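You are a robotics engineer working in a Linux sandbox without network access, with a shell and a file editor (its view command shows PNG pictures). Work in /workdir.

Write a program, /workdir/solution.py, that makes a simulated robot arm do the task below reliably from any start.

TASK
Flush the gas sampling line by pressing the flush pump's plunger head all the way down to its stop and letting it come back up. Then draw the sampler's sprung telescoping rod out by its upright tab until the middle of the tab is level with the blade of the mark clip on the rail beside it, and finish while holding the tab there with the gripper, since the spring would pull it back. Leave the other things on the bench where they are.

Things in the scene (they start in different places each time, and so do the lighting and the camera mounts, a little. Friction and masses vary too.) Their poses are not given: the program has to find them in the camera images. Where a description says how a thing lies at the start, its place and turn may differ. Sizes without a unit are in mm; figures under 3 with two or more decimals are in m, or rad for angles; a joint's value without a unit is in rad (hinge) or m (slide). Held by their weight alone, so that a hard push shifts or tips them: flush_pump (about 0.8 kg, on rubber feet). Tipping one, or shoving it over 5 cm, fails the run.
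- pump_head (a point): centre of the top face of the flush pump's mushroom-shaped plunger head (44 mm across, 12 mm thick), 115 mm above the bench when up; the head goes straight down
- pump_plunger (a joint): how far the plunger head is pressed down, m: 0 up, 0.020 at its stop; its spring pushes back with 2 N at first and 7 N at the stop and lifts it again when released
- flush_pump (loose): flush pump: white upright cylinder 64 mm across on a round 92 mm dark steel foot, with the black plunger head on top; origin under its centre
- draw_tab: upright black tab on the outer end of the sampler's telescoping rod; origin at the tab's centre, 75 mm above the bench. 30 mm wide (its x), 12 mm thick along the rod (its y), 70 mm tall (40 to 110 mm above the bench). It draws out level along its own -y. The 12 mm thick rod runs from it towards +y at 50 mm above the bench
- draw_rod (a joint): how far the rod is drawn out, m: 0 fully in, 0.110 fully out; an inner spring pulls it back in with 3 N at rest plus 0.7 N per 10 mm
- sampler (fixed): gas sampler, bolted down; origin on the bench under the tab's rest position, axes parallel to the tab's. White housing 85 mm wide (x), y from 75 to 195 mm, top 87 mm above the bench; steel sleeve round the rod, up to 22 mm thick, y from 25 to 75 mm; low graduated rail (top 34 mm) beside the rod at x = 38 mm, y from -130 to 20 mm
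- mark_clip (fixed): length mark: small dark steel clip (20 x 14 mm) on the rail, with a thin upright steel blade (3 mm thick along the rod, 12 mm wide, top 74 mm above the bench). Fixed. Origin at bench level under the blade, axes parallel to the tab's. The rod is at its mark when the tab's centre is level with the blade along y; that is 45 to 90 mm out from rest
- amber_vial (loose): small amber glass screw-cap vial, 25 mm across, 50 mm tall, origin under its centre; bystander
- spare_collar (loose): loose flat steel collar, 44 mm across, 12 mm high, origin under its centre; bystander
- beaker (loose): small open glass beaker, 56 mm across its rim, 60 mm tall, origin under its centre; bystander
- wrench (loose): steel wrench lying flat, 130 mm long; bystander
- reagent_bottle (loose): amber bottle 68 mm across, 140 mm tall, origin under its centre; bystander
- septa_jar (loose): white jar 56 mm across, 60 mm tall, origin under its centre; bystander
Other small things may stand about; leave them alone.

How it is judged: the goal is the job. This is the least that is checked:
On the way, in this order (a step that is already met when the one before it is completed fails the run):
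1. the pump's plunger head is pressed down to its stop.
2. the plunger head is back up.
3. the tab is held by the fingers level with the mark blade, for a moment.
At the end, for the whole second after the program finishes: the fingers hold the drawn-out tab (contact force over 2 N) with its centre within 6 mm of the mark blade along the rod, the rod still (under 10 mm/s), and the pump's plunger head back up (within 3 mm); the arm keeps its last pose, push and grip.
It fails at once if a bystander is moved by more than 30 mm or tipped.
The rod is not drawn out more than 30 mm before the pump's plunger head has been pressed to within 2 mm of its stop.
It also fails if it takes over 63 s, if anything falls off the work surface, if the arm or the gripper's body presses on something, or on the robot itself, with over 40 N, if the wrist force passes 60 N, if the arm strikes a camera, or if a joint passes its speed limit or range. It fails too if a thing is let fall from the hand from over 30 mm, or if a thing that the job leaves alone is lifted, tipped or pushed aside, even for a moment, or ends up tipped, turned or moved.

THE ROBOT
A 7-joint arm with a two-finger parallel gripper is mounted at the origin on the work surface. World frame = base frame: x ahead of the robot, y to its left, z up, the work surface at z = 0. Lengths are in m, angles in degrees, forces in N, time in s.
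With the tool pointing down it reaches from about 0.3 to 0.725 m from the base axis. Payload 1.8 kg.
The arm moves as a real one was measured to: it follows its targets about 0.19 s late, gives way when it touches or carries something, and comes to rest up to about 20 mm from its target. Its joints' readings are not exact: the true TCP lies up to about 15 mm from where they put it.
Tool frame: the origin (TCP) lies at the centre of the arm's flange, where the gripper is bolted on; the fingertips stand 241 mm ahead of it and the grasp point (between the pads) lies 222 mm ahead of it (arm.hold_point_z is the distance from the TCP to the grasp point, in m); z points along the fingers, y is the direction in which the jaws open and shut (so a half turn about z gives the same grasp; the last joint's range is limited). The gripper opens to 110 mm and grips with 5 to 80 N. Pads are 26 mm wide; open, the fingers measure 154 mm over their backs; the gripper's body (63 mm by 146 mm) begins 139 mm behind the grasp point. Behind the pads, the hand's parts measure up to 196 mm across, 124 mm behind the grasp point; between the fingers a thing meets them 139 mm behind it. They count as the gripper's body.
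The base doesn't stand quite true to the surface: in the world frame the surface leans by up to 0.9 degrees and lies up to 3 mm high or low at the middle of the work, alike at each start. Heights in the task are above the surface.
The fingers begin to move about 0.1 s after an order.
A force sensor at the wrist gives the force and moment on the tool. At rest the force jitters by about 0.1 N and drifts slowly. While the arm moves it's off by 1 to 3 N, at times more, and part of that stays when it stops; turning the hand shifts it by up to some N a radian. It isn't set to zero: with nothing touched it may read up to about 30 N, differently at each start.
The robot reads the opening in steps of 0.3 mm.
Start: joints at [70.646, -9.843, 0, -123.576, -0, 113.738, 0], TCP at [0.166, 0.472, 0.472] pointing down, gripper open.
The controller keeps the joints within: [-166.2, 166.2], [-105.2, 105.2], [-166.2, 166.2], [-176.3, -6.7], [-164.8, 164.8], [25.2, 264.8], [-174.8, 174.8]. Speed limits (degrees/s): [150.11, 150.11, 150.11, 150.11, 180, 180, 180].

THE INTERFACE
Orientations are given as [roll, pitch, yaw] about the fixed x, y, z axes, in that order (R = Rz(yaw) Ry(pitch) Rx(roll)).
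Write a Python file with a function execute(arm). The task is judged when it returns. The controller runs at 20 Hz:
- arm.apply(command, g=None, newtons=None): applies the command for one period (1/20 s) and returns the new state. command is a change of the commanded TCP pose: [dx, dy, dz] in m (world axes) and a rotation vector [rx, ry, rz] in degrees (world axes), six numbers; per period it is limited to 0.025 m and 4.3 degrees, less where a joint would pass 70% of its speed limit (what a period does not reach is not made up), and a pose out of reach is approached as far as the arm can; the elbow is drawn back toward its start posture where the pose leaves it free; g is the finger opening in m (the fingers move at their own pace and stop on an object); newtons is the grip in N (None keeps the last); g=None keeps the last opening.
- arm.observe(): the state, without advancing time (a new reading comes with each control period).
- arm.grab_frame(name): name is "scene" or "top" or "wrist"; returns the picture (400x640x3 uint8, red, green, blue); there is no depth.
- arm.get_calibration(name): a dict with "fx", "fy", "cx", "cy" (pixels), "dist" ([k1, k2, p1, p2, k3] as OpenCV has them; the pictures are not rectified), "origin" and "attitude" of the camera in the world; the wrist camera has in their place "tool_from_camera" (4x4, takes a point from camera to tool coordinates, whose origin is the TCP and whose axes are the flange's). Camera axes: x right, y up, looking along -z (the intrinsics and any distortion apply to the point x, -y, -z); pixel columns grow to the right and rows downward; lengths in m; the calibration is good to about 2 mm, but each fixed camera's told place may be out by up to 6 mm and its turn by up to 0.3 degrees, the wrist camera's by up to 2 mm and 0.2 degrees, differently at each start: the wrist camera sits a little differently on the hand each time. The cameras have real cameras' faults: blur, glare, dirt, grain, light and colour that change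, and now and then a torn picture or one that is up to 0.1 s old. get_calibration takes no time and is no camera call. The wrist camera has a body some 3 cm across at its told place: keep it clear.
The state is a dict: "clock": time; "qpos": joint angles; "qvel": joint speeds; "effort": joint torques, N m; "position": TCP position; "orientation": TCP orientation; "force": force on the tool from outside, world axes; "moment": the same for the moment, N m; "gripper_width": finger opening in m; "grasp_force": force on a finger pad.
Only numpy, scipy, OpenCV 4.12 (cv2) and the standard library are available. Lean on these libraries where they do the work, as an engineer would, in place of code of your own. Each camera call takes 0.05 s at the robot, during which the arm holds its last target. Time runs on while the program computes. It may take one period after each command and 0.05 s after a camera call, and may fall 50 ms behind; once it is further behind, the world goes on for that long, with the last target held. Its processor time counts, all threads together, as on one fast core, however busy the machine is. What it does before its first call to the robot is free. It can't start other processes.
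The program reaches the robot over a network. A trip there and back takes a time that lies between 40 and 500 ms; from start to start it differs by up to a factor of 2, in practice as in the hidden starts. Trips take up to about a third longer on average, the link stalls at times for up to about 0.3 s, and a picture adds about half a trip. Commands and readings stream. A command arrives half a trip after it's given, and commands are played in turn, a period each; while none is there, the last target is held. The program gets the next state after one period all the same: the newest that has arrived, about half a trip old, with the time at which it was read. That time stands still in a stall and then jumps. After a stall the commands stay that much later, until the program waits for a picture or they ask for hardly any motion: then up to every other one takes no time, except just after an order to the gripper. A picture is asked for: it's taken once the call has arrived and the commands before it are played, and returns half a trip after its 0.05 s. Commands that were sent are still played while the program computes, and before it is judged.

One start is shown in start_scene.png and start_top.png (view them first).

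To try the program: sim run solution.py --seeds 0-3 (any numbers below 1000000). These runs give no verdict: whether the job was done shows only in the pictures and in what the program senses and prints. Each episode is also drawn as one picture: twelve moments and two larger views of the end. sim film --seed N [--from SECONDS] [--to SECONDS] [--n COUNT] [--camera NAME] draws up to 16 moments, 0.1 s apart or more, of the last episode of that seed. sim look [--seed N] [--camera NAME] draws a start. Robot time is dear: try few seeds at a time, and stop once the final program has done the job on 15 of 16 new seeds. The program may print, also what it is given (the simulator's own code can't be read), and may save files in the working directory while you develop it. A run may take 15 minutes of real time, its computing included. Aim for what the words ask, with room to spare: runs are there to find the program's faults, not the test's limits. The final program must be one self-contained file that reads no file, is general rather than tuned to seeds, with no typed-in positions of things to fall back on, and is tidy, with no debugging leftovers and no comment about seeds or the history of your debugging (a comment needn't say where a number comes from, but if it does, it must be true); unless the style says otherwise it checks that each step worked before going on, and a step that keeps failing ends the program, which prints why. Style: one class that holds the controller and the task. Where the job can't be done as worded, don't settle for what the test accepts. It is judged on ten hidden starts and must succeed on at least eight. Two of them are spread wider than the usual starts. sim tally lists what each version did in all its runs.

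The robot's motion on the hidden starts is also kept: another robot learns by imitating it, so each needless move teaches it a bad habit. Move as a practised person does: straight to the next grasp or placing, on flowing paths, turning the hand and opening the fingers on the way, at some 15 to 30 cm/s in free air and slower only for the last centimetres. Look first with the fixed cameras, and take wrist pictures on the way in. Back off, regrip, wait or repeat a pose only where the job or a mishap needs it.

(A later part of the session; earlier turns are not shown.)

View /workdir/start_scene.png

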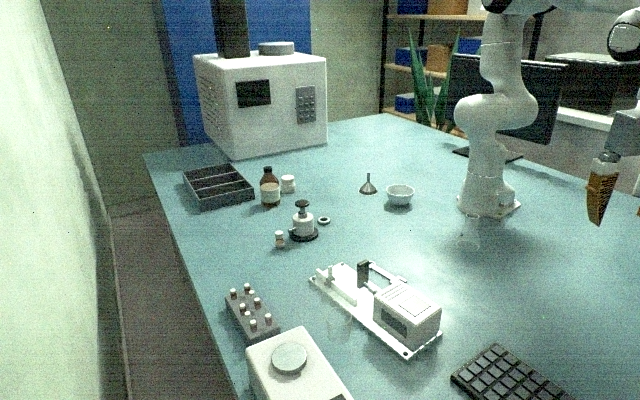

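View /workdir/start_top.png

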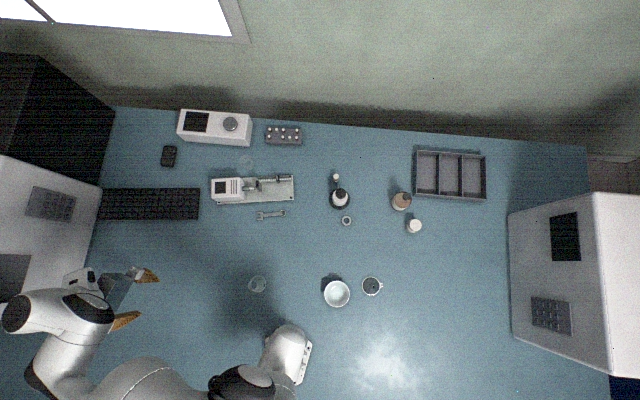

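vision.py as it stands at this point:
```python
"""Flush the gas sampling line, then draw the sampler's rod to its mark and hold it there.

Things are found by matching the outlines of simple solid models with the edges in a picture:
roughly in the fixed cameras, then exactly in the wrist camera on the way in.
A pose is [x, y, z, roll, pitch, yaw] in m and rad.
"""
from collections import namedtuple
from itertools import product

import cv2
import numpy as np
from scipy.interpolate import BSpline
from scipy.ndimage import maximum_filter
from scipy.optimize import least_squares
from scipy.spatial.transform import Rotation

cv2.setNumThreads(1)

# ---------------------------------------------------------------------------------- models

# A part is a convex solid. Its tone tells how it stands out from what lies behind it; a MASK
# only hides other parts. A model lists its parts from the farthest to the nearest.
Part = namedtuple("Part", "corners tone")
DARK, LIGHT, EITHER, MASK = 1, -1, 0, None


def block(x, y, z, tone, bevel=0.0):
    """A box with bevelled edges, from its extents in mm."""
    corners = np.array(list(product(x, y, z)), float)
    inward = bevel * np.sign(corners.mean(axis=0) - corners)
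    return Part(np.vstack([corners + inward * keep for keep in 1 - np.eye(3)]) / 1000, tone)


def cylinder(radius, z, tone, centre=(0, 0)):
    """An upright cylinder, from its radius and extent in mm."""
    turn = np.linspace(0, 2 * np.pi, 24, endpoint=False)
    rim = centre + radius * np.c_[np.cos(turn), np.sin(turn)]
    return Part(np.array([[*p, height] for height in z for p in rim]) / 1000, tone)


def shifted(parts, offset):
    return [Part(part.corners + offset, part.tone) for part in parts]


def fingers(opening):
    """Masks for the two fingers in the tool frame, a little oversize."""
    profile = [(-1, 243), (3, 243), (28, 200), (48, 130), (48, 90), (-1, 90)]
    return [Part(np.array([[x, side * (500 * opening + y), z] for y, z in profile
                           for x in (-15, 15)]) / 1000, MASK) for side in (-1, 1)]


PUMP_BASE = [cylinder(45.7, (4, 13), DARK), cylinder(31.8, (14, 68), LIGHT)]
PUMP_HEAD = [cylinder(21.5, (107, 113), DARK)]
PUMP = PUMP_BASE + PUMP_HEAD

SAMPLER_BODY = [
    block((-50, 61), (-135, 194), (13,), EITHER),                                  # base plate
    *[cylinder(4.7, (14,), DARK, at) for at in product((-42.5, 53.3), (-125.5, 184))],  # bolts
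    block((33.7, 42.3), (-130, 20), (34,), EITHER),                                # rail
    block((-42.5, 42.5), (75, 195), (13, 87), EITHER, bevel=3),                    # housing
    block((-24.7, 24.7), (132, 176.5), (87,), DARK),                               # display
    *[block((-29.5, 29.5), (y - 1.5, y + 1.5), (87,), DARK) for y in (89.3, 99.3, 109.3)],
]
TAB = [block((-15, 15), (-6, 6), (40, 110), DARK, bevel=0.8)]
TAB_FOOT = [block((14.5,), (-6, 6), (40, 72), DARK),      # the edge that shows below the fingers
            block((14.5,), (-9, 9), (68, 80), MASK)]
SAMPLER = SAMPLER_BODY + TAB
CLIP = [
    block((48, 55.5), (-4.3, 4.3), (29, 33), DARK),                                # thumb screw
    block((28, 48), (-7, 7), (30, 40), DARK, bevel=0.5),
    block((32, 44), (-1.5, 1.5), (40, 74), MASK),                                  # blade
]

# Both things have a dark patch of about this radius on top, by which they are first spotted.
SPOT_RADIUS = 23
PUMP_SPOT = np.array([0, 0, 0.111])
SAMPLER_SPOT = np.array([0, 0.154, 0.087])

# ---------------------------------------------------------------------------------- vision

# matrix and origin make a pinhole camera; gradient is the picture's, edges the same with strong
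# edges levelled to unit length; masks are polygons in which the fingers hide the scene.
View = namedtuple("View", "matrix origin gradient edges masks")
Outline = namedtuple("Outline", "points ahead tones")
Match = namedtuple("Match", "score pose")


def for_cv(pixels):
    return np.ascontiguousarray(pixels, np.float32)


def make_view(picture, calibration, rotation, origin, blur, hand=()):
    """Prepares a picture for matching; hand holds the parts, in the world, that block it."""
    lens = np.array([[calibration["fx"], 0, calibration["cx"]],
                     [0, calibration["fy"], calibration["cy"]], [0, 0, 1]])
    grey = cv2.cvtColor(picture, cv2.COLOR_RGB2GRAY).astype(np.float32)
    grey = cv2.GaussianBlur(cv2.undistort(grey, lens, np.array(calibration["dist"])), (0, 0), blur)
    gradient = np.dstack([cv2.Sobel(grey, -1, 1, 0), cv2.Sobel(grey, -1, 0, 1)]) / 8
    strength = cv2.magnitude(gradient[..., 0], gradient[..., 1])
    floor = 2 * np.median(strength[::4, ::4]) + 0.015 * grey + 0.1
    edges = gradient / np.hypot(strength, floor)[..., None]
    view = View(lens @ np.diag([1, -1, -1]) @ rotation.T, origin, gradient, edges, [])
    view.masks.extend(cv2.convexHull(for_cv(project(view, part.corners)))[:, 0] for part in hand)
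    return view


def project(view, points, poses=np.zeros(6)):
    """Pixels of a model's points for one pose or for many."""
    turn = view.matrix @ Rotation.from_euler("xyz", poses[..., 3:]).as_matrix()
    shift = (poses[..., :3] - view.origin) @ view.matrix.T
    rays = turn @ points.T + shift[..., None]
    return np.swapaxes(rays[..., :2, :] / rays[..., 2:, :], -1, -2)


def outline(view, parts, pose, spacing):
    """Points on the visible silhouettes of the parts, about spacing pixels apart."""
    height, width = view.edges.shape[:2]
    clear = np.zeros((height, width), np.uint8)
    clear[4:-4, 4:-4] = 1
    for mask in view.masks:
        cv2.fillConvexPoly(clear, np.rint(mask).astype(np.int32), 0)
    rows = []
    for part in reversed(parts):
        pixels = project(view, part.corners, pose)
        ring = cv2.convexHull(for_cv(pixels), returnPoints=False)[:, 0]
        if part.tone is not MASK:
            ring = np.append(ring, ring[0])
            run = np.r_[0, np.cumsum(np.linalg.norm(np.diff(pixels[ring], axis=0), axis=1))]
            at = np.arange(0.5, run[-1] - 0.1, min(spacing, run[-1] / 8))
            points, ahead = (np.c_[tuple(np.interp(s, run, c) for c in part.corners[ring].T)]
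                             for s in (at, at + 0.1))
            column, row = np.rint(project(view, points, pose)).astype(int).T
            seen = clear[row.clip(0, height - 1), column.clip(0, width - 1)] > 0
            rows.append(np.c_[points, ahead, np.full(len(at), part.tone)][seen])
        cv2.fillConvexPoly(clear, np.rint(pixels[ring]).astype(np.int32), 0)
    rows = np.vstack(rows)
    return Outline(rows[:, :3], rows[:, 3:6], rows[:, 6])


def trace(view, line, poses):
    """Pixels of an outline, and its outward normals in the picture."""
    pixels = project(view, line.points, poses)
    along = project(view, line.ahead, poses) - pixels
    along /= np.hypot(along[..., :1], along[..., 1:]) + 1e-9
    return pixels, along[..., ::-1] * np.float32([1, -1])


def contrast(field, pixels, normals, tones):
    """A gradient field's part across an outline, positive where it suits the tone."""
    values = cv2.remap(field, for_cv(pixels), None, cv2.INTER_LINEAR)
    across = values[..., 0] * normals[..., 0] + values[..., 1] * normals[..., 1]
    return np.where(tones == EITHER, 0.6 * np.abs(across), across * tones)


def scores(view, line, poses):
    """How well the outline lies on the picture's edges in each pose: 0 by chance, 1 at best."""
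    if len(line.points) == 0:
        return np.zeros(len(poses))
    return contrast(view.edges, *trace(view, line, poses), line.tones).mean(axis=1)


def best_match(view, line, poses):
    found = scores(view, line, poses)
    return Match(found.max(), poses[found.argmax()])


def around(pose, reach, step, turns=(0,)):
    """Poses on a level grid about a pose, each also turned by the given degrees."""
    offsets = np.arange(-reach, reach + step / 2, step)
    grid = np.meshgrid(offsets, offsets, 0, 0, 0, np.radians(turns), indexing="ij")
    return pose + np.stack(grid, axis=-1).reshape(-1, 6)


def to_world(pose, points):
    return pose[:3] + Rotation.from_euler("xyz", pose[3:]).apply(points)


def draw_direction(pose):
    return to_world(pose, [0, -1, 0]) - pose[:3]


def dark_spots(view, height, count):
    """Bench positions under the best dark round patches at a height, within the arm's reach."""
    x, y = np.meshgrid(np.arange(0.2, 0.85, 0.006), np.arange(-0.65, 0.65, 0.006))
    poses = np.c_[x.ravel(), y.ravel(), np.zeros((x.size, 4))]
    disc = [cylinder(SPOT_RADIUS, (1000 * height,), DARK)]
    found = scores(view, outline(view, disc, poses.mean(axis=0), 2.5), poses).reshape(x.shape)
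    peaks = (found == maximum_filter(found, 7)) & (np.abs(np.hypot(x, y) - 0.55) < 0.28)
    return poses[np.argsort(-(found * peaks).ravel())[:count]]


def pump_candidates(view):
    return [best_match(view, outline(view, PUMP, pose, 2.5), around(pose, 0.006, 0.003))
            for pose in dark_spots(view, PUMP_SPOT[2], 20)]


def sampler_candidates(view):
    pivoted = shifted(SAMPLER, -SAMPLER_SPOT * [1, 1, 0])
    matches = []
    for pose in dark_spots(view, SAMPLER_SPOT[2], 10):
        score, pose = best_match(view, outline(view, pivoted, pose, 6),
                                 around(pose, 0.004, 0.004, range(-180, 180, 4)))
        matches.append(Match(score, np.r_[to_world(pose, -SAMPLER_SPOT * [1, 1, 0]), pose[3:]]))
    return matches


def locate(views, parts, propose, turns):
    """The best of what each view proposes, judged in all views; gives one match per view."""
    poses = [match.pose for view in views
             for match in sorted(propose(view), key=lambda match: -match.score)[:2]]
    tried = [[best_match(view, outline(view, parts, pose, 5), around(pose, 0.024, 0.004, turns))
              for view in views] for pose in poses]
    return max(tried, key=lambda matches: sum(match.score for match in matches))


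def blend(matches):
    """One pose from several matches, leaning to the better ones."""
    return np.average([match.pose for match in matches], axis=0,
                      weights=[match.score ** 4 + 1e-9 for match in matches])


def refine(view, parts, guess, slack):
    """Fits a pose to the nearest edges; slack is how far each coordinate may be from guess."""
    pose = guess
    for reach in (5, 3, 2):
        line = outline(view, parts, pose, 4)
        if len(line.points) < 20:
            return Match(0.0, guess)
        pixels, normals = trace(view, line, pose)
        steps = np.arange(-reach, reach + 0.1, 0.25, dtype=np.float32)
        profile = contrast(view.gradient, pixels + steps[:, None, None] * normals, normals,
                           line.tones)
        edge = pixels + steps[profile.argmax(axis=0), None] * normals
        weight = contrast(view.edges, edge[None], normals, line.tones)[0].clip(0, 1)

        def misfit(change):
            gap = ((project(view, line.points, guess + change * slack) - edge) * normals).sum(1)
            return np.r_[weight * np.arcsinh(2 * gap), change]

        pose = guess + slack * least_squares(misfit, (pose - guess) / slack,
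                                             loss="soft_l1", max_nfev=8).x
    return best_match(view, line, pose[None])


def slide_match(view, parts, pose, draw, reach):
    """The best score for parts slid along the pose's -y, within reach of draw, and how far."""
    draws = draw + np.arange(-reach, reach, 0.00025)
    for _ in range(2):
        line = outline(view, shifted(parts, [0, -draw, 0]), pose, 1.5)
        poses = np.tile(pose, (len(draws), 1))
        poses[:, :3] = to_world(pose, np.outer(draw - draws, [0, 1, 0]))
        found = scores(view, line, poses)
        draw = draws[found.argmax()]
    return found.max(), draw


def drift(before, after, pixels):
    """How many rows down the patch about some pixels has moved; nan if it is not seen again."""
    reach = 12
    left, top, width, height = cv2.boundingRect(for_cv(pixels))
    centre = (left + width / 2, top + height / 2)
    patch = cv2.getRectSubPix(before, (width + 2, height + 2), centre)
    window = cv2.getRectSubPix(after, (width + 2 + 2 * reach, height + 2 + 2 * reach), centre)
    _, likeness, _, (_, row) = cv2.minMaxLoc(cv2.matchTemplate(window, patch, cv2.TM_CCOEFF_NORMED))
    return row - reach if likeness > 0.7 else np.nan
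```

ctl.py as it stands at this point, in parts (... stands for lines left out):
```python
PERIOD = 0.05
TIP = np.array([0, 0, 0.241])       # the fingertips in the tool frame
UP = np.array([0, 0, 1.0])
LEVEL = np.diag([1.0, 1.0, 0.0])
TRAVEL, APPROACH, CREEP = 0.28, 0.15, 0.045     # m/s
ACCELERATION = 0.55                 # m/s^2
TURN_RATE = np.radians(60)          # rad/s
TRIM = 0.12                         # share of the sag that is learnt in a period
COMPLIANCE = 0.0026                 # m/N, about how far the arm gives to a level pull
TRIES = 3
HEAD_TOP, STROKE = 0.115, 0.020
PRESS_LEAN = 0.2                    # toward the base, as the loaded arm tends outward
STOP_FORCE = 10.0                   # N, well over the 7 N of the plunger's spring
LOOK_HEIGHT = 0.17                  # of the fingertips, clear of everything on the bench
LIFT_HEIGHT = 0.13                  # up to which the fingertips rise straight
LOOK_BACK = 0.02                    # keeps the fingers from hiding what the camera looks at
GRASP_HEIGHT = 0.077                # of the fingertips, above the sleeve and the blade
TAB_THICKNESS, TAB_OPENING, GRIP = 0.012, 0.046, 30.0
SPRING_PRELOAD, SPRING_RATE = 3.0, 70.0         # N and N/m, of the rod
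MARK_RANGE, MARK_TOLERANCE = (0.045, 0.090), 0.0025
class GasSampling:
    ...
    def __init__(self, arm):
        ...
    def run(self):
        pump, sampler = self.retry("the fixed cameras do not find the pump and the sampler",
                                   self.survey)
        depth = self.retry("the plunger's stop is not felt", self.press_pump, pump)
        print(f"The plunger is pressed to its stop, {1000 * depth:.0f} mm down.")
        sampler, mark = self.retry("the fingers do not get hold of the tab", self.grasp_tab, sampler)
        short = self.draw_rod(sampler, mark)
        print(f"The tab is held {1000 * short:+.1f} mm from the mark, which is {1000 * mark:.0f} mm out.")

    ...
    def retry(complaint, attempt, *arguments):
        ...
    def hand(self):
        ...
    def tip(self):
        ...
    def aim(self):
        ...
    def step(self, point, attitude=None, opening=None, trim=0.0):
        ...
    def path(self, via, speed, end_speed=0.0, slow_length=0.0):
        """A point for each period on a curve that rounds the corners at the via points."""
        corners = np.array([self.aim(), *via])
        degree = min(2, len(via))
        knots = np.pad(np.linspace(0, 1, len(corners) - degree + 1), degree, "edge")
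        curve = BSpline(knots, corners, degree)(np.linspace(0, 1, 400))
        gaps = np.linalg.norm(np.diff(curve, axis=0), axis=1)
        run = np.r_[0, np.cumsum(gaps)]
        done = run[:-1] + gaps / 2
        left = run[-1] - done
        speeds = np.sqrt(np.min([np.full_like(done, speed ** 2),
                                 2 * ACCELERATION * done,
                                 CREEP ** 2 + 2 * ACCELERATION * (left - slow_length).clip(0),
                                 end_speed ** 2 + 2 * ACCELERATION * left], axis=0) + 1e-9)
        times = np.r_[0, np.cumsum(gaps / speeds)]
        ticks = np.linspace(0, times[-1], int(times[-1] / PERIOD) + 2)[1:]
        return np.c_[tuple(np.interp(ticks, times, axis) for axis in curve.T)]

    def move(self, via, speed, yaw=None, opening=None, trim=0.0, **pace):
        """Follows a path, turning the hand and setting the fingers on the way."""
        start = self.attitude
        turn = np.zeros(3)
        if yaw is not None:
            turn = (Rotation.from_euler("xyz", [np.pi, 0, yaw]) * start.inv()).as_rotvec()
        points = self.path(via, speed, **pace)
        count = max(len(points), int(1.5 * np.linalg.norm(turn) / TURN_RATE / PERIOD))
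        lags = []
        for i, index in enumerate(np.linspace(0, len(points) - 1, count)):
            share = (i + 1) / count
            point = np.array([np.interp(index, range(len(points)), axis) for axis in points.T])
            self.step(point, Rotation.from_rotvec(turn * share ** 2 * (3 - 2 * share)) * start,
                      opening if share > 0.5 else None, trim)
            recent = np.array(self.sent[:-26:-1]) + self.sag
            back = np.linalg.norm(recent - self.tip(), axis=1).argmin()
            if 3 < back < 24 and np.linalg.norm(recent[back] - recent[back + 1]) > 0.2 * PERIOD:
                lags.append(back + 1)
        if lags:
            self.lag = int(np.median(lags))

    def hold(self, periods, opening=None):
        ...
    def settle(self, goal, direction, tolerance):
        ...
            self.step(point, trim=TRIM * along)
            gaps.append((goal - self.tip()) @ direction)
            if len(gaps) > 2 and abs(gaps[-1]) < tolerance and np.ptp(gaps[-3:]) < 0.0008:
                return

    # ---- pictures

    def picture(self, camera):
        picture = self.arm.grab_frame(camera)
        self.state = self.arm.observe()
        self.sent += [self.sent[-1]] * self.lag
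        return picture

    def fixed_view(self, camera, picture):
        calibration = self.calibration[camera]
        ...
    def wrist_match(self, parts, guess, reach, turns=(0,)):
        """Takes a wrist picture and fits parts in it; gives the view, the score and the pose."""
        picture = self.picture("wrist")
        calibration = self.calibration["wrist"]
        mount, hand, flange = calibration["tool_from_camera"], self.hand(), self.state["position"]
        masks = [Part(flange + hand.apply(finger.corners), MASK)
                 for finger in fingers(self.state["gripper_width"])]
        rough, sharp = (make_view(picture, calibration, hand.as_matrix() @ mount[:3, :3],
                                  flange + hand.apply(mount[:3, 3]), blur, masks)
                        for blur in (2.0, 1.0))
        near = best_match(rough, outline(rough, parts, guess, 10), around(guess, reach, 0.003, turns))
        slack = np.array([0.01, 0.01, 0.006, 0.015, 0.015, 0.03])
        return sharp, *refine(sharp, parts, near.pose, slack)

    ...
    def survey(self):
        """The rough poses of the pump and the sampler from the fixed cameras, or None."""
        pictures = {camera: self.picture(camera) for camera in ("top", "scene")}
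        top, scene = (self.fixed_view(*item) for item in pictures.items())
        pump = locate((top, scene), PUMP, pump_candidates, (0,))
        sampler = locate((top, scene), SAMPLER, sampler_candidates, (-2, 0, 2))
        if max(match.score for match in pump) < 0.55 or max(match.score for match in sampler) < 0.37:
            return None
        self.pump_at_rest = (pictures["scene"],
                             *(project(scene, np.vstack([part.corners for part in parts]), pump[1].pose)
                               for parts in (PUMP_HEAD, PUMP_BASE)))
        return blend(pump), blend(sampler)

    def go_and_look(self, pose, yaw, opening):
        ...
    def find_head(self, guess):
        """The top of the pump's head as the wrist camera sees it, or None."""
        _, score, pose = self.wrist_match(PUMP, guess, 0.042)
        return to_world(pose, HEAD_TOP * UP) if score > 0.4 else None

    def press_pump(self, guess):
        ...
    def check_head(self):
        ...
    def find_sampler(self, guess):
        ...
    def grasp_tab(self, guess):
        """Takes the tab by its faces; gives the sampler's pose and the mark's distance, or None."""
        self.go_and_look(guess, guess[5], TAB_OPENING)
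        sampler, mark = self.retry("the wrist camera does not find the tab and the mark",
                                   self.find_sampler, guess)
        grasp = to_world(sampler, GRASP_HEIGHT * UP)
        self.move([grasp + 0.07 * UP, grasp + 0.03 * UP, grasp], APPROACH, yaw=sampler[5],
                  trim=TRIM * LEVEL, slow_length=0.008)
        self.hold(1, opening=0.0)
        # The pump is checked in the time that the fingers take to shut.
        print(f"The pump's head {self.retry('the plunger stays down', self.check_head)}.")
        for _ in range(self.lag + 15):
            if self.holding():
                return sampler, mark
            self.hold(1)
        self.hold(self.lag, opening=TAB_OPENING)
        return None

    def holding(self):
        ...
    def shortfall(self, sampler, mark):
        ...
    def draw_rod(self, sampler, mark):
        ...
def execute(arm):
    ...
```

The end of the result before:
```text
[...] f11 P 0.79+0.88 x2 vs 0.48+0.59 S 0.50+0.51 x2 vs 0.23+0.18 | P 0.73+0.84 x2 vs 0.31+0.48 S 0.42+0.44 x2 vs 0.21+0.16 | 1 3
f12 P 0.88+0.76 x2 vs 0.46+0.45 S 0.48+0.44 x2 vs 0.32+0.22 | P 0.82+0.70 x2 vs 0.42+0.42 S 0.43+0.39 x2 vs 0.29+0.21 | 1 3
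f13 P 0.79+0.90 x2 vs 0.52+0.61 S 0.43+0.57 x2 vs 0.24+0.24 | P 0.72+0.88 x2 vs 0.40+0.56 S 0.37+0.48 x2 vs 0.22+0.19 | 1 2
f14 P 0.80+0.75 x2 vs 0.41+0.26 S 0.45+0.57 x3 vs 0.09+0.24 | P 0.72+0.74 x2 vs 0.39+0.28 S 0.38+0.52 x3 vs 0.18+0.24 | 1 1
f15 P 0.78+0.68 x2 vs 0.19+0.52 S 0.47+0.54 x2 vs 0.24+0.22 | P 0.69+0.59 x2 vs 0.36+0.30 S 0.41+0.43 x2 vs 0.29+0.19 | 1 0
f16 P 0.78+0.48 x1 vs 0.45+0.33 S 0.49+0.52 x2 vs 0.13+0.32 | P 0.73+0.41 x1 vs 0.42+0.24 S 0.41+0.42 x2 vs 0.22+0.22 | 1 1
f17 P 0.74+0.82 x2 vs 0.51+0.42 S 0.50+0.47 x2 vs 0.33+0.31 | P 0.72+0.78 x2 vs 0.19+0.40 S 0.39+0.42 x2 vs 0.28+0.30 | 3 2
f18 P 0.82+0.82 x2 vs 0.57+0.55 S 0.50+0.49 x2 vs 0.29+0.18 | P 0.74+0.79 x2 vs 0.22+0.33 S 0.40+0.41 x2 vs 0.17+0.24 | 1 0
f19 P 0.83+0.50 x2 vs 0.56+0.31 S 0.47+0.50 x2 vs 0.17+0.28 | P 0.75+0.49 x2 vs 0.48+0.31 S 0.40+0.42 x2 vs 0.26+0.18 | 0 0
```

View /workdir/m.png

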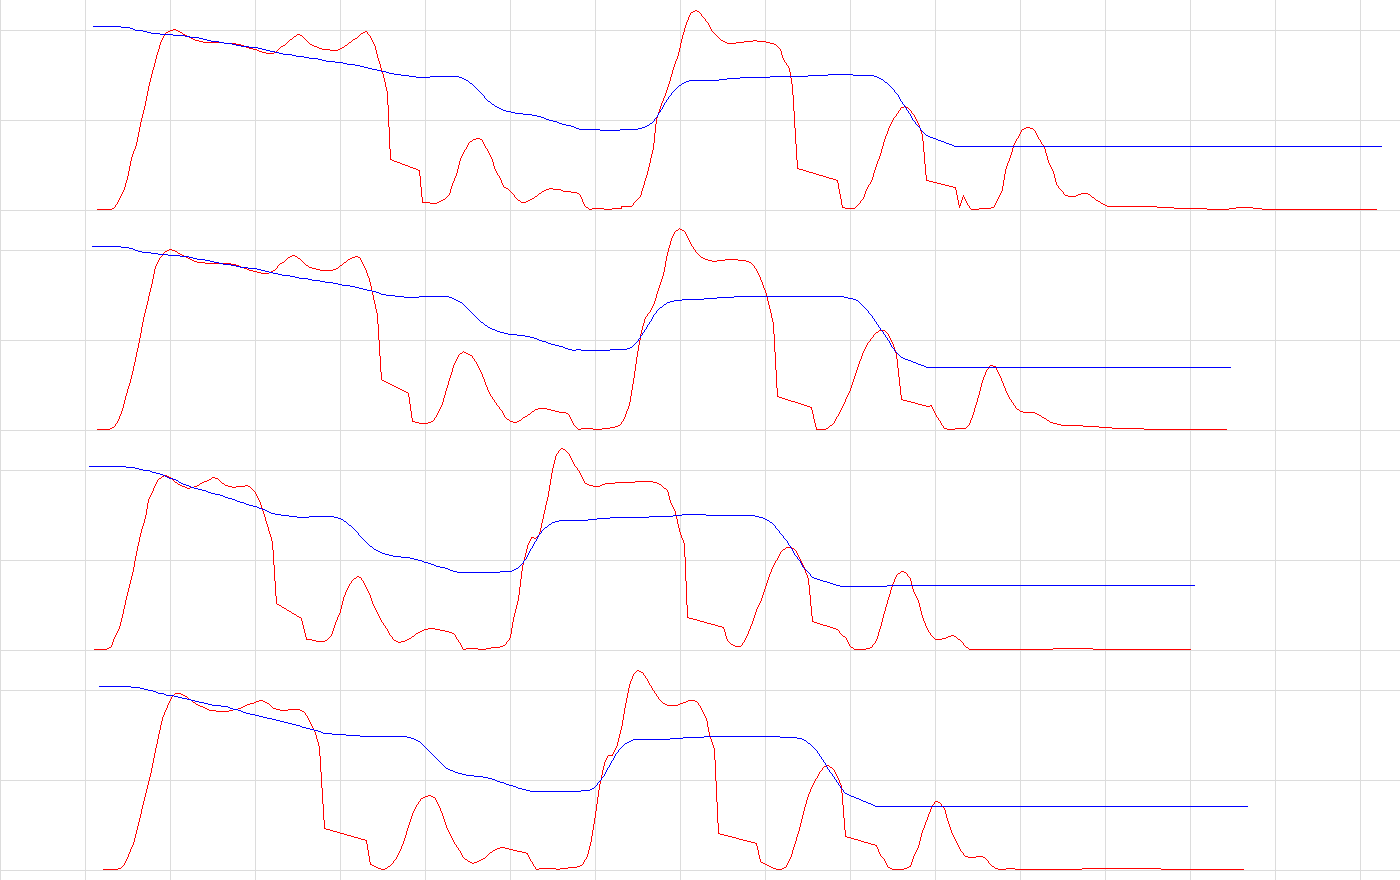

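```bash
cd /workdir; python3 - <<'E'
s=open('vision.py').read()+open('ctl.py').read()
def rep(a,b):
    global s
    assert a in s,a
    s=s.replace(a,b)
rep("sum(match.score for match in matches))","sum(match.score ** 3 for match in matches))")
rep('''    reach = 12
''','''    across, down = 3, 12
''')
rep("(width + 2 + 2 * reach, height + 2 + 2 * reach)","(width + 2 + 2 * across, height + 2 + 2 * down)")
rep("return row - reach if likeness > 0.7","return row - down if likeness > 0.8")
rep('''        if max(match.score for match in pump) < 0.55 or max(match.score for match in sampler) < 0.37:
            return None
        self.pump_at_rest = (pictures["scene"],
                             *(project(scene, np.vstack([part.corners for part in parts]), pump[1].pose)
                               for parts in (PUMP_HEAD, PUMP_BASE)))
''','''        if (max(match.score for match in pump) < 0.58
                or max(match.score for match in sampler) < 0.34):
            return None
        head, base = (project(scene, np.vstack([part.corners for part in parts]), pump[1].pose)
                      for parts in (PUMP_HEAD, PUMP_BASE))
        self.pump_at_rest = pictures["scene"], head, base
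''')
rep("if score > 0.4 else None\n\n    def press","if score > 0.45 else None\n\n    def press")
rep('''    view.masks.extend(cv2.convexHull(for_cv(project(view, part.corners)))[:, 0] for part in hand)
    return view
''','''    return view._replace(masks=[cv2.convexHull(for_cv(project(view, part.corners)))[:, 0]
                                for part in hand])
''')
rep('''        print(f"The pump's head {self.retry('the plunger stays down', self.check_head)}.")
''','''        remark = self.retry("the plunger stays down", self.check_head)
        print(f"The pump's head {remark}.")
''')
rep('''print(f"The tab is held {1000 * short:+.1f} mm from the mark, which is {1000 * mark:.0f} mm out.")''','''print(f"The tab is held {1000 * abs(short):.1f} mm from the mark, {1000 * mark:.0f} mm out.")''')
rep('''        near = best_match(rough, outline(rough, parts, guess, 10), around(guess, reach, 0.003, turns))
''','''        near = best_match(rough, outline(rough, parts, guess, 10),
                          around(guess, reach, 0.003, turns))
''')
rep('''                                             loss="soft_l1"''','''                                             loss="soft_l1"''')
rep("def pump_candidates(view):\n",'def pump_candidates(view):\n    """The pump, tried under each dark patch."""\n')
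rep("def sampler_candidates(view):\n",'def sampler_candidates(view):\n    """The sampler, tried at every turn about each dark patch."""\n')
rep("""    pivoted = shifted(SAMPLER, -SAMPLER_SPOT * [1, 1, 0])
""","""    to_origin = -SAMPLER_SPOT * [1, 1, 0]
    pivoted = shifted(SAMPLER, to_origin)
""")
rep("to_world(pose, -SAMPLER_SPOT * [1, 1, 0])","to_world(pose, to_origin)")
rep('''        """A point for each period on a curve that rounds the corners at the via points."""''','''        """A point for each period on a curve that rounds the corners at the via points.

        Its last slow_length is crept along.
        """''')
rep('''        """Follows a path, turning the hand and setting the fingers on the way."""''','''        """Follows a path, turning the hand, setting the fingers and timing the lag on the way."""''')
rep('''    def picture(self, camera):
''','''    def picture(self, camera):
        """Takes a picture; meanwhile the targets under way are played out."""
''')
open('solution.py','w').write(s)
E
cat solution.py; awk 'length>101' solution.py | wc -l
cat > faults.py <<'E'

_fh=GasSampling.find_head; _fs=GasSampling.find_sampler; _n=[0,0]
def _a(self,g):
    r=_fh(self,g); _n[0]+=1
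    return r+[0,0,.016] if _n[0]==1 else r      # wrong height: depth check must refuse and repeat
def _b(self,g):
    r=_fs(self,g); _n[1]+=1
    if _n[1]==1: return r[0]+[0,0,.045,0,0,0],r[1]   # shut above the tab
    return r[0],r[1]+.0055                           # overdraw: needs an inward correction
GasSampling.find_head=_a; GasSampling.find_sampler=_b
E
cat solution.py faults.py devtail.py > dev.py; sim run dev.py --seeds 6
```

```text
"""Flush the gas sampling line, then draw the sampler's rod to its mark and hold it there.

Things are found by matching the outlines of simple solid models with the edges in a picture:
roughly in the fixed cameras, then exactly in the wrist camera on the way in.
A pose is [x, y, z, roll, pitch, yaw] in m and rad.
"""
from collections import namedtuple
from itertools import product

import cv2
import numpy as np
from scipy.interpolate import BSpline
from scipy.ndimage import maximum_filter
from scipy.optimize import least_squares
from scipy.spatial.transform import Rotation

cv2.setNumThreads(1)

# ---------------------------------------------------------------------------------- models

# A part is a convex solid. Its tone tells how it stands out from what lies behind it; a MASK
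# only hides other parts. A model lists its parts from the farthest to the nearest.
Part = namedtuple("Part", "corners tone")
DARK, LIGHT, EITHER, MASK = 1, -1, 0, None


def block(x, y, z, tone, bevel=0.0):
    """A box with bevelled edges, from its extents in mm."""
    corners = np.array(list(product(x, y, z)), float)
    inward = bevel * np.sign(corners.mean(axis=0) - corners)
    return Part(np.vstack([corners + inward * keep for keep in 1 - np.eye(3)]) / 1000, tone)


def cylinder(radius, z, tone, centre=(0, 0)):
    """An upright cylinder, from its radius and extent in mm."""
    turn = np.linspace(0, 2 * np.pi, 24, endpoint=False)
    rim = centre + radius * np.c_[np.cos(turn), np.sin(turn)]
    return Part(np.array([[*p, height] for height in z for p in rim]) / 1000, tone)


def shifted(parts, offset):
    return [Part(part.corners + offset, part.tone) for part in parts]


def fingers(opening):
    """Masks for the two fingers in the tool frame, a little oversize."""
    profile = [(-1, 243), (3, 243), (28, 200), (48, 130), (48, 90), (-1, 90)]
    return [Part(np.array([[x, side * (500 * opening + y), z] for y, z in profile
                           for x in (-15, 15)]) / 1000, MASK) for side in (-1, 1)]


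PUMP_BASE = [cylinder(45.7, (4, 13), DARK), cylinder(31.8, (14, 68), LIGHT)]
PUMP_HEAD = [cylinder(21.5, (107, 113), DARK)]
PUMP = PUMP_BASE + PUMP_HEAD

SAMPLER_BODY = [
    block((-50, 61), (-135, 194), (13,), EITHER),                                  # base plate
    *[cylinder(4.7, (14,), DARK, at) for at in product((-42.5, 53.3), (-125.5, 184))],  # bolts
    block((33.7, 42.3), (-130, 20), (34,), EITHER),                                # rail
    block((-42.5, 42.5), (75, 195), (13, 87), EITHER, bevel=3),                    # housing
    block((-24.7, 24.7), (132, 176.5), (87,), DARK),                               # display
    *[block((-29.5, 29.5), (y - 1.5, y + 1.5), (87,), DARK) for y in (89.3, 99.3, 109.3)],
]
TAB = [block((-15, 15), (-6, 6), (40, 110), DARK, bevel=0.8)]
TAB_FOOT = [block((14.5,), (-6, 6), (40, 72), DARK),      # the edge that shows below the fingers
            block((14.5,), (-9, 9), (68, 80), MASK)]
SAMPLER = SAMPLER_BODY + TAB
CLIP = [
    block((48, 55.5), (-4.3, 4.3), (29, 33), DARK),                                # thumb screw
    block((28, 48), (-7, 7), (30, 40), DARK, bevel=0.5),
    block((32, 44), (-1.5, 1.5), (40, 74), MASK),                                  # blade
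]

# Both things have a dark patch of about this radius on top, by which they are first spotted.
SPOT_RADIUS = 23
PUMP_SPOT = np.array([0, 0, 0.111])
SAMPLER_SPOT = np.array([0, 0.154, 0.087])

# ---------------------------------------------------------------------------------- vision

# matrix and origin make a pinhole camera; gradient is the picture's, edges the same with strong
# edges levelled to unit length; masks are polygons in which the fingers hide the scene.
View = namedtuple("View", "matrix origin gradient edges masks")
Outline = namedtuple("Outline", "points ahead tones")
Match = namedtuple("Match", "score pose")


def for_cv(pixels):
    return np.ascontiguousarray(pixels, np.float32)


def make_view(picture, calibration, rotation, origin, blur, hand=()):
    """Prepares a picture for matching; hand holds the parts, in the world, that block it."""
    lens = np.array([[calibration["fx"], 0, calibration["cx"]],
                     [0, calibration["fy"], calibration["cy"]], [0, 0, 1]])
    grey = cv2.cvtColor(picture, cv2.COLOR_RGB2GRAY).astype(np.float32)
    grey = cv2.GaussianBlur(cv2.undistort(grey, lens, np.array(calibration["dist"])), (0, 0), blur)
    gradient = np.dstack([cv2.Sobel(grey, -1, 1, 0), cv2.Sobel(grey, -1, 0, 1)]) / 8
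    strength = cv2.magnitude(gradient[..., 0], gradient[..., 1])
    floor = 2 * np.median(strength[::4, ::4]) + 0.015 * grey + 0.1
    edges = gradient / np.hypot(strength, floor)[..., None]
    view = View(lens @ np.diag([1, -1, -1]) @ rotation.T, origin, gradient, edges, [])
    return view._replace(masks=[cv2.convexHull(for_cv(project(view, part.corners)))[:, 0]
                                for part in hand])


def project(view, points, poses=np.zeros(6)):
    """Pixels of a model's points for one pose or for many."""
    turn = view.matrix @ Rotation.from_euler("xyz", poses[..., 3:]).as_matrix()
    shift = (poses[..., :3] - view.origin) @ view.matrix.T
    rays = turn @ points.T + shift[..., None]
    return np.swapaxes(rays[..., :2, :] / rays[..., 2:, :], -1, -2)


def outline(view, parts, pose, spacing):
    """Points on the visible silhouettes of the parts, about spacing pixels apart."""
    height, width = view.edges.shape[:2]
    clear = np.zeros((height, width), np.uint8)
    clear[4:-4, 4:-4] = 1
    for mask in view.masks:
        cv2.fillConvexPoly(clear, np.rint(mask).astype(np.int32), 0)
    rows = []
    for part in reversed(parts):
        pixels = project(view, part.corners, pose)
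        ring = cv2.convexHull(for_cv(pixels), returnPoints=False)[:, 0]
        if part.tone is not MASK:
            ring = np.append(ring, ring[0])
            run = np.r_[0, np.cumsum(np.linalg.norm(np.diff(pixels[ring], axis=0), axis=1))]
            at = np.arange(0.5, run[-1] - 0.1, min(spacing, run[-1] / 8))
            points, ahead = (np.c_[tuple(np.interp(s, run, c) for c in part.corners[ring].T)]
                             for s in (at, at + 0.1))
            column, row = np.rint(project(view, points, pose)).astype(int).T
            seen = clear[row.clip(0, height - 1), column.clip(0, width - 1)] > 0
            rows.append(np.c_[points, ahead, np.full(len(at), part.tone)][seen])
        cv2.fillConvexPoly(clear, np.rint(pixels[ring]).astype(np.int32), 0)
    rows = np.vstack(rows)
    return Outline(rows[:, :3], rows[:, 3:6], rows[:, 6])


def trace(view, line, poses):
    """Pixels of an outline, and its outward normals in the picture."""
    pixels = project(view, line.points, poses)
    along = project(view, line.ahead, poses) - pixels
    along /= np.hypot(along[..., :1], along[..., 1:]) + 1e-9
    return pixels, along[..., ::-1] * np.float32([1, -1])


def contrast(field, pixels, normals, tones):
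    """A gradient field's part across an outline, positive where it suits the tone."""
    values = cv2.remap(field, for_cv(pixels), None, cv2.INTER_LINEAR)
    across = values[..., 0] * normals[..., 0] + values[..., 1] * normals[..., 1]
    return np.where(tones == EITHER, 0.6 * np.abs(across), across * tones)


def scores(view, line, poses):
    """How well the outline lies on the picture's edges in each pose: 0 by chance, 1 at best."""
    if len(line.points) == 0:
        return np.zeros(len(poses))
    return contrast(view.edges, *trace(view, line, poses), line.tones).mean(axis=1)


def best_match(view, line, poses):
    found = scores(view, line, poses)
    return Match(found.max(), poses[found.argmax()])


def around(pose, reach, step, turns=(0,)):
    """Poses on a level grid about a pose, each also turned by the given degrees."""
    offsets = np.arange(-reach, reach + step / 2, step)
    grid = np.meshgrid(offsets, offsets, 0, 0, 0, np.radians(turns), indexing="ij")
    return pose + np.stack(grid, axis=-1).reshape(-1, 6)


def to_world(pose, points):
    return pose[:3] + Rotation.from_euler("xyz", pose[3:]).apply(points)


def draw_direction(pose):
    return to_world(pose, [0, -1, 0]) - pose[:3]


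def dark_spots(view, height, count):
    """Bench positions under the best dark round patches at a height, within the arm's reach."""
    x, y = np.meshgrid(np.arange(0.2, 0.85, 0.006), np.arange(-0.65, 0.65, 0.006))
    poses = np.c_[x.ravel(), y.ravel(), np.zeros((x.size, 4))]
    disc = [cylinder(SPOT_RADIUS, (1000 * height,), DARK)]
    found = scores(view, outline(view, disc, poses.mean(axis=0), 2.5), poses).reshape(x.shape)
    peaks = (found == maximum_filter(found, 7)) & (np.abs(np.hypot(x, y) - 0.55) < 0.28)
    return poses[np.argsort(-(found * peaks).ravel())[:count]]


def pump_candidates(view):
    """The pump, tried under each dark patch."""
    return [best_match(view, outline(view, PUMP, pose, 2.5), around(pose, 0.006, 0.003))
            for pose in dark_spots(view, PUMP_SPOT[2], 20)]


def sampler_candidates(view):
    """The sampler, tried at every turn about each dark patch."""
    to_origin = -SAMPLER_SPOT * [1, 1, 0]
    pivoted = shifted(SAMPLER, to_origin)
    matches = []
    for pose in dark_spots(view, SAMPLER_SPOT[2], 10):
        score, pose = best_match(view, outline(view, pivoted, pose, 6),
                                 around(pose, 0.004, 0.004, range(-180, 180, 4)))
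        matches.append(Match(score, np.r_[to_world(pose, to_origin), pose[3:]]))
    return matches


def locate(views, parts, propose, turns):
    """The best of what each view proposes, judged in all views; gives one match per view."""
    poses = [match.pose for view in views
             for match in sorted(propose(view), key=lambda match: -match.score)[:2]]
    tried = [[best_match(view, outline(view, parts, pose, 5), around(pose, 0.024, 0.004, turns))
              for view in views] for pose in poses]
    return max(tried, key=lambda matches: sum(match.score ** 3 for match in matches))


def blend(matches):
    """One pose from several matches, leaning to the better ones."""
    return np.average([match.pose for match in matches], axis=0,
                      weights=[match.score ** 4 + 1e-9 for match in matches])


def refine(view, parts, guess, slack):
    """Fits a pose to the nearest edges; slack is how far each coordinate may be from guess."""
    pose = guess
    for reach in (5, 3, 2):
        line = outline(view, parts, pose, 4)
        if len(line.points) < 20:
            return Match(0.0, guess)
        pixels, normals = trace(view, line, pose)
        steps = np.arange(-reach, reach + 0.1, 0.25, dtype=np.float32)
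        profile = contrast(view.gradient, pixels + steps[:, None, None] * normals, normals,
                           line.tones)
        edge = pixels + steps[profile.argmax(axis=0), None] * normals
        weight = contrast(view.edges, edge[None], normals, line.tones)[0].clip(0, 1)

        def misfit(change):
            gap = ((project(view, line.points, guess + change * slack) - edge) * normals).sum(1)
            return np.r_[weight * np.arcsinh(2 * gap), change]

        pose = guess + slack * least_squares(misfit, (pose - guess) / slack,
                                             loss="soft_l1", max_nfev=8).x
    return best_match(view, line, pose[None])


def slide_match(view, parts, pose, draw, reach):
    """The best score for parts slid along the pose's -y, within reach of draw, and how far."""
    draws = draw + np.arange(-reach, reach, 0.00025)
    for _ in range(2):
        line = outline(view, shifted(parts, [0, -draw, 0]), pose, 1.5)
        poses = np.tile(pose, (len(draws), 1))
        poses[:, :3] = to_world(pose, np.outer(draw - draws, [0, 1, 0]))
        found = scores(view, line, poses)
        draw = draws[found.argmax()]
    return found.max(), draw


def drift(before, after, pixels):
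    """How many rows down the patch about some pixels has moved; nan if it is not seen again."""
    across, down = 3, 12
    left, top, width, height = cv2.boundingRect(for_cv(pixels))
    centre = (left + width / 2, top + height / 2)
    patch = cv2.getRectSubPix(before, (width + 2, height + 2), centre)
    window = cv2.getRectSubPix(after, (width + 2 + 2 * across, height + 2 + 2 * down), centre)
    _, likeness, _, (_, row) = cv2.minMaxLoc(cv2.matchTemplate(window, patch, cv2.TM_CCOEFF_NORMED))
    return row - down if likeness > 0.8 else np.nan


# ------------------------------------------------------------------------ controller and task

PERIOD = 0.05
TIP = np.array([0, 0, 0.241])       # the fingertips in the tool frame
UP = np.array([0, 0, 1.0])
LEVEL = np.diag([1.0, 1.0, 0.0])
TRAVEL, APPROACH, CREEP = 0.28, 0.15, 0.045     # m/s
ACCELERATION = 0.55                 # m/s^2
TURN_RATE = np.radians(60)          # rad/s
TRIM = 0.12                         # share of the sag that is learnt in a period
COMPLIANCE = 0.0026                 # m/N, about how far the arm gives to a level pull
TRIES = 3

HEAD_TOP, STROKE = 0.115, 0.020
PRESS_LEAN = 0.2                    # toward the base, as the loaded arm tends outward
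STOP_FORCE = 10.0                   # N, well over the 7 N of the plunger's spring
LOOK_HEIGHT = 0.17                  # of the fingertips, clear of everything on the bench
LIFT_HEIGHT = 0.13                  # up to which the fingertips rise straight
LOOK_BACK = 0.02                    # keeps the fingers from hiding what the camera looks at
GRASP_HEIGHT = 0.077                # of the fingertips, above the sleeve and the blade
TAB_THICKNESS, TAB_OPENING, GRIP = 0.012, 0.046, 30.0
SPRING_PRELOAD, SPRING_RATE = 3.0, 70.0         # N and N/m, of the rod
MARK_RANGE, MARK_TOLERANCE = (0.045, 0.090), 0.0025


class GasSampling:
    """Steers the fingertips along smooth paths, and does the job with them."""

    def __init__(self, arm):
        self.arm = arm
        self.state = arm.observe()
        self.calibration = {name: arm.get_calibration(name) for name in ("top", "scene", "wrist")}
        self.attitude = self.hand()         # as commanded
        self.sent = [self.tip()] * 40       # fingertip targets, one for each period
        self.sag = np.zeros(3)              # how far the fingertips keep from their target
        self.pump_at_rest = None            # scene picture, with pixels of head and base
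        self.lag = 9                        # periods until a target shows in the readings

    def run(self):
        pump, sampler = self.retry("the fixed cameras do not find the pump and the sampler",
                                   self.survey)
        depth = self.retry("the plunger's stop is not felt", self.press_pump, pump)
        print(f"The plunger is pressed to its stop, {1000 * depth:.0f} mm down.")
        sampler, mark = self.retry("the fingers do not get hold of the tab", self.grasp_tab, sampler)
        short = self.draw_rod(sampler, mark)
        print(f"The tab is held {1000 * abs(short):.1f} mm from the mark, {1000 * mark:.0f} mm out.")

    @staticmethod
    def retry(complaint, attempt, *arguments):
        """The first result of attempt that is not None; ends the job if there is none."""
        for _ in range(TRIES):
            result = attempt(*arguments)
            if result is not None:
                return result
        raise RuntimeError(complaint)

    # ---- motion

    def hand(self):
        return Rotation.from_euler("xyz", self.state["orientation"], degrees=True)

    def tip(self):
        return self.state["position"] + self.hand().apply(TIP)

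    def aim(self):
        """Where the fingertips are bound for."""
        return self.sent[-1] + self.sag

    def step(self, point, attitude=None, opening=None, trim=0.0):
        """One period toward a fingertip point; trim is the gain with which the sag is learnt."""
        attitude = self.attitude if attitude is None else attitude
        due = np.mean(self.sent[-self.lag - 2:-self.lag + 3], axis=0)
        self.sag += np.dot(trim, self.tip() - due - self.sag)
        target = point - self.sag
        shift = target - attitude.apply(TIP) - (self.sent[-1] - self.attitude.apply(TIP))
        turn = (attitude * self.attitude.inv()).as_rotvec(degrees=True)
        self.state = self.arm.apply(np.r_[shift, turn], opening, GRIP)
        self.sent.append(target)
        self.attitude = attitude

    def path(self, via, speed, end_speed=0.0, slow_length=0.0):
        """A point for each period on a curve that rounds the corners at the via points.

        Its last slow_length is crept along.
        """
        corners = np.array([self.aim(), *via])
        degree = min(2, len(via))
        knots = np.pad(np.linspace(0, 1, len(corners) - degree + 1), degree, "edge")
        curve = BSpline(knots, corners, degree)(np.linspace(0, 1, 400))
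        gaps = np.linalg.norm(np.diff(curve, axis=0), axis=1)
        run = np.r_[0, np.cumsum(gaps)]
        done = run[:-1] + gaps / 2
        left = run[-1] - done
        speeds = np.sqrt(np.min([np.full_like(done, speed ** 2),
                                 2 * ACCELERATION * done,
                                 CREEP ** 2 + 2 * ACCELERATION * (left - slow_length).clip(0),
                                 end_speed ** 2 + 2 * ACCELERATION * left], axis=0) + 1e-9)
        times = np.r_[0, np.cumsum(gaps / speeds)]
        ticks = np.linspace(0, times[-1], int(times[-1] / PERIOD) + 2)[1:]
        return np.c_[tuple(np.interp(ticks, times, axis) for axis in curve.T)]

    def move(self, via, speed, yaw=None, opening=None, trim=0.0, **pace):
        """Follows a path, turning the hand, setting the fingers and timing the lag on the way."""
        start = self.attitude
        turn = np.zeros(3)
        if yaw is not None:
            turn = (Rotation.from_euler("xyz", [np.pi, 0, yaw]) * start.inv()).as_rotvec()
        points = self.path(via, speed, **pace)
        count = max(len(points), int(1.5 * np.linalg.norm(turn) / TURN_RATE / PERIOD))
        lags = []
        for i, index in enumerate(np.linspace(0, len(points) - 1, count)):
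            share = (i + 1) / count
            point = np.array([np.interp(index, range(len(points)), axis) for axis in points.T])
            self.step(point, Rotation.from_rotvec(turn * share ** 2 * (3 - 2 * share)) * start,
                      opening if share > 0.5 else None, trim)
            recent = np.array(self.sent[:-26:-1]) + self.sag
            back = np.linalg.norm(recent - self.tip(), axis=1).argmin()
            if 3 < back < 24 and np.linalg.norm(recent[back] - recent[back + 1]) > 0.2 * PERIOD:
                lags.append(back + 1)
        if lags:
            self.lag = int(np.median(lags))

    def hold(self, periods, opening=None):
        for _ in range(periods):
            self.step(self.aim(), opening=opening)

    def settle(self, goal, direction, tolerance):
        """Steers by the readings until the fingertips rest level with goal along a direction."""
        along = np.outer(direction, direction)
        self.sag += along @ (goal - self.aim())
        point, gaps = self.aim(), []
        for _ in range(50):
            self.step(point, trim=TRIM * along)
            gaps.append((goal - self.tip()) @ direction)
            if len(gaps) > 2 and abs(gaps[-1]) < tolerance and np.ptp(gaps[-3:]) < 0.0008:
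                return

    # ---- pictures

    def picture(self, camera):
        """Takes a picture; meanwhile the targets under way are played out."""
        picture = self.arm.grab_frame(camera)
        self.state = self.arm.observe()
        self.sent += [self.sent[-1]] * self.lag
        return picture

    def fixed_view(self, camera, picture):
        calibration = self.calibration[camera]
        rotation = Rotation.from_euler("xyz", calibration["attitude"], degrees=True).as_matrix()
        return make_view(picture, calibration, rotation, calibration["origin"], 1.0)

    def wrist_match(self, parts, guess, reach, turns=(0,)):
        """Takes a wrist picture and fits parts in it; gives the view, the score and the pose."""
        picture = self.picture("wrist")
        calibration = self.calibration["wrist"]
        mount, hand, flange = calibration["tool_from_camera"], self.hand(), self.state["position"]
        masks = [Part(flange + hand.apply(finger.corners), MASK)
                 for finger in fingers(self.state["gripper_width"])]
        rough, sharp = (make_view(picture, calibration, hand.as_matrix() @ mount[:3, :3],
                                  flange + hand.apply(mount[:3, 3]), blur, masks)
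                        for blur in (2.0, 1.0))
        near = best_match(rough, outline(rough, parts, guess, 10),
                          around(guess, reach, 0.003, turns))
        slack = np.array([0.01, 0.01, 0.006, 0.015, 0.015, 0.03])
        return sharp, *refine(sharp, parts, near.pose, slack)

    # ---- the job

    def survey(self):
        """The rough poses of the pump and the sampler from the fixed cameras, or None."""
        pictures = {camera: self.picture(camera) for camera in ("top", "scene")}
        top, scene = (self.fixed_view(*item) for item in pictures.items())
        pump = locate((top, scene), PUMP, pump_candidates, (0,))
        sampler = locate((top, scene), SAMPLER, sampler_candidates, (-2, 0, 2))
        if (max(match.score for match in pump) < 0.58
                or max(match.score for match in sampler) < 0.34):
            return None
        head, base = (project(scene, np.vstack([part.corners for part in parts]), pump[1].pose)
                      for parts in (PUMP_HEAD, PUMP_BASE))
        self.pump_at_rest = pictures["scene"], head, base
        return blend(pump), blend(sampler)

    def go_and_look(self, pose, yaw, opening):
        """Brings the wrist camera over a thing, first rising straight off whatever is touched."""
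        heading = np.array([np.cos(yaw), np.sin(yaw)])
        via = [np.r_[pose[:2] - LOOK_BACK * heading, LOOK_HEIGHT]]
        if self.aim()[2] < LIFT_HEIGHT:
            via = [np.r_[self.aim()[:2], z] for z in (LIFT_HEIGHT, LOOK_HEIGHT)] + via
        self.move(via, TRAVEL, yaw=yaw, opening=opening)
        self.hold(2)

    def find_head(self, guess):
        """The top of the pump's head as the wrist camera sees it, or None."""
        _, score, pose = self.wrist_match(PUMP, guess, 0.042)
        return to_world(pose, HEAD_TOP * UP) if score > 0.45 else None

    def press_pump(self, guess):
        """Presses the plunger with the shut fingers; gives how deep, or None if not to its stop."""
        self.go_and_look(guess, np.arctan2(guess[1], guess[0]), 0.0)
        head = self.retry("the wrist camera does not find the pump", self.find_head, guess)
        untouched = self.state["force"][2]
        self.move([head + 0.035 * UP, head + 0.015 * UP, head], APPROACH, trim=TRIM * LEVEL,
                  end_speed=CREEP, slow_length=0.015)
        press = -UP - PRESS_LEAN * LEVEL @ head / np.hypot(*head[:2])
        pushes, depths = [], []
        while self.aim()[2] > head[2] - STROKE - 0.07:
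            self.step(self.aim() + CREEP * PERIOD * press)
            pushes.append(self.state["force"][2] - untouched)
            depths.append(head[2] - self.tip()[2])
            if len(pushes) > 2 and min(pushes[-2:]) > STOP_FORCE and np.ptp(depths[-2:]) < 0.0006:
                return depths[-1] if abs(depths[-1] - STROKE) < 0.011 else None
            if pushes[-1] > 3 * STOP_FORCE:
                break
        return None

    def check_head(self):
        """None if the scene camera sees the pump's head lower than at the start, else a remark."""
        before, head, base = self.pump_at_rest
        after = self.picture("scene")
        sunk = drift(before, after, head) - drift(before, after, base)
        if np.isnan(sunk):
            return "is released, but cannot be made out"
        return "is back up" if sunk <= 1 else None

    def find_sampler(self, guess):
        """The sampler's pose and the mark's distance as the wrist camera sees them, or None."""
        view, score, pose = self.wrist_match(SAMPLER, guess, 0.036, (-4, -2, 0, 2, 4))
        clip_score, mark = slide_match(view, CLIP, pose, np.mean(MARK_RANGE),
                                       np.ptp(MARK_RANGE) / 2 + 0.007)
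        return (pose, mark) if score > 0.35 and clip_score > 0.35 else None

    def grasp_tab(self, guess):
        """Takes the tab by its faces; gives the sampler's pose and the mark's distance, or None."""
        self.go_and_look(guess, guess[5], TAB_OPENING)
        sampler, mark = self.retry("the wrist camera does not find the tab and the mark",
                                   self.find_sampler, guess)
        grasp = to_world(sampler, GRASP_HEIGHT * UP)
        self.move([grasp + 0.07 * UP, grasp + 0.03 * UP, grasp], APPROACH, yaw=sampler[5],
                  trim=TRIM * LEVEL, slow_length=0.008)
        self.hold(1, opening=0.0)
        # The pump is checked in the time that the fingers take to shut.
        remark = self.retry("the plunger stays down", self.check_head)
        print(f"The pump's head {remark}.")
        for _ in range(self.lag + 15):
            if self.holding():
                return sampler, mark
            self.hold(1)
        self.hold(self.lag, opening=TAB_OPENING)
        return None

    def holding(self):
        return (abs(self.state["gripper_width"] - TAB_THICKNESS) < 0.005
                and self.state["grasp_force"] > GRIP / 2)

    def shortfall(self, sampler, mark):
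        """How much farther the held tab has to go, as the wrist camera sees it, or None."""
        view, score, pose = self.wrist_match(SAMPLER_BODY, sampler, 0.009)
        clip_score, mark = slide_match(view, CLIP, pose, mark, 0.006)
        if score < 0.3 or clip_score < 0.35:
            return None
        gripped = (self.tip() - to_world(pose, GRASP_HEIGHT * UP)) @ draw_direction(pose)
        tab_score, seen = slide_match(view._replace(masks=[]), TAB_FOOT, pose, gripped, 0.004)
        return mark - (seen if tab_score > 0.4 else gripped)

    def draw_rod(self, sampler, mark):
        """Draws the held tab to the mark and keeps it there; gives how far short of it it is."""
        outward = draw_direction(sampler)
        goal = self.tip() + mark * outward
        give = COMPLIANCE * (SPRING_PRELOAD + SPRING_RATE * mark)
        self.move([self.aim() + (mark + give) * outward], APPROACH, slow_length=0.018)
        self.settle(goal, outward, 0.002)
        for _ in range(TRIES + 1):
            if not self.holding():
                raise RuntimeError("the tab has slipped from the fingers")
            short = self.retry("the wrist camera does not find the mark",
                               self.shortfall, sampler, mark)
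            if abs(short) < MARK_TOLERANCE:
                return short
            self.settle(self.tip() + short * outward, outward, 0.0012)
        raise RuntimeError("the tab does not come level with the mark")


def execute(arm):
    try:
        GasSampling(arm).run()
    except RuntimeError as reason:
        print(f"Stopped: {reason}.")
0
seed 6: ran (24.38 s, 0.78 s of it while the program computed)
  peaks (forces smoothed over 0.04 s; joint_speed as a share of its limit): {'wrist_N': 21.22, 'joint_speed': 0.17}
  printed:
       . locate [0.87, 0.85]
       . locate [0.49, 0.45]
       . wrist_match t=3.5 lag 9 score 0.76 [ 0.5356  0.2851 -0.0032] d=[ 0.0198 -0.0008 -0.0032  0.0067 -0.0261  0.0215]
       . wrist_match t=7.2 lag 9 score 0.77 [0.524  0.2867 0.0056] d=[ 0.0081  0.0009  0.0056 -0.0043 -0.0406  0.0085]
    The plunger is pressed to its stop, 24 mm down.
       . wrist_match t=12.1 lag 9 score 0.62 [ 0.6238 -0.1252  0.006 ] d=[ 0.0111 -0.0155  0.006  -0.0224 -0.0229 -0.0225]
       . slide_match 0.62 87.8 (from 67.5)
       . drift 0
       . drift 0
    The pump's head is back up.
       . wrist_match t=16.4 lag 9 score 0.64 [ 0.6138 -0.1174  0.0067] d=[ 0.0012 -0.0078  0.0067 -0.0179 -0.0216 -0.0166]
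       . slide_match 0.65 87.5 (from 67.5)
       . drift 0
       . drift 0
    The pump's head is back up.
       . wrist_match t=20.4 lag 9 score 0.60 [ 0.6193 -0.1219  0.0047] d=[ 0.0055 -0.0046 -0.002   0.0073  0.0046 -0.0033]
       . slide_match 0.70 87.0 (from 93.0)
       . slide_match 0.89 89.7 (from 89.5)
       . wrist_match t=21.5 lag 9 score 0.60 [ 0.6193 -0.1216  0.0045] d=[ 0.0055 -0.0043 -0.0022  0.0072  0.0045 -0.0032]
       . slide_match 0.70 87.0 (from 93.0)
       . slide_match 0.90 87.7 (from 87.5)
    The tab is held 0.7 mm from the mark, 93 mm out.
    d/r68088.pkl
seed 6 drawn, picture: /workdir/pics/film_32_6.png
1 run
```

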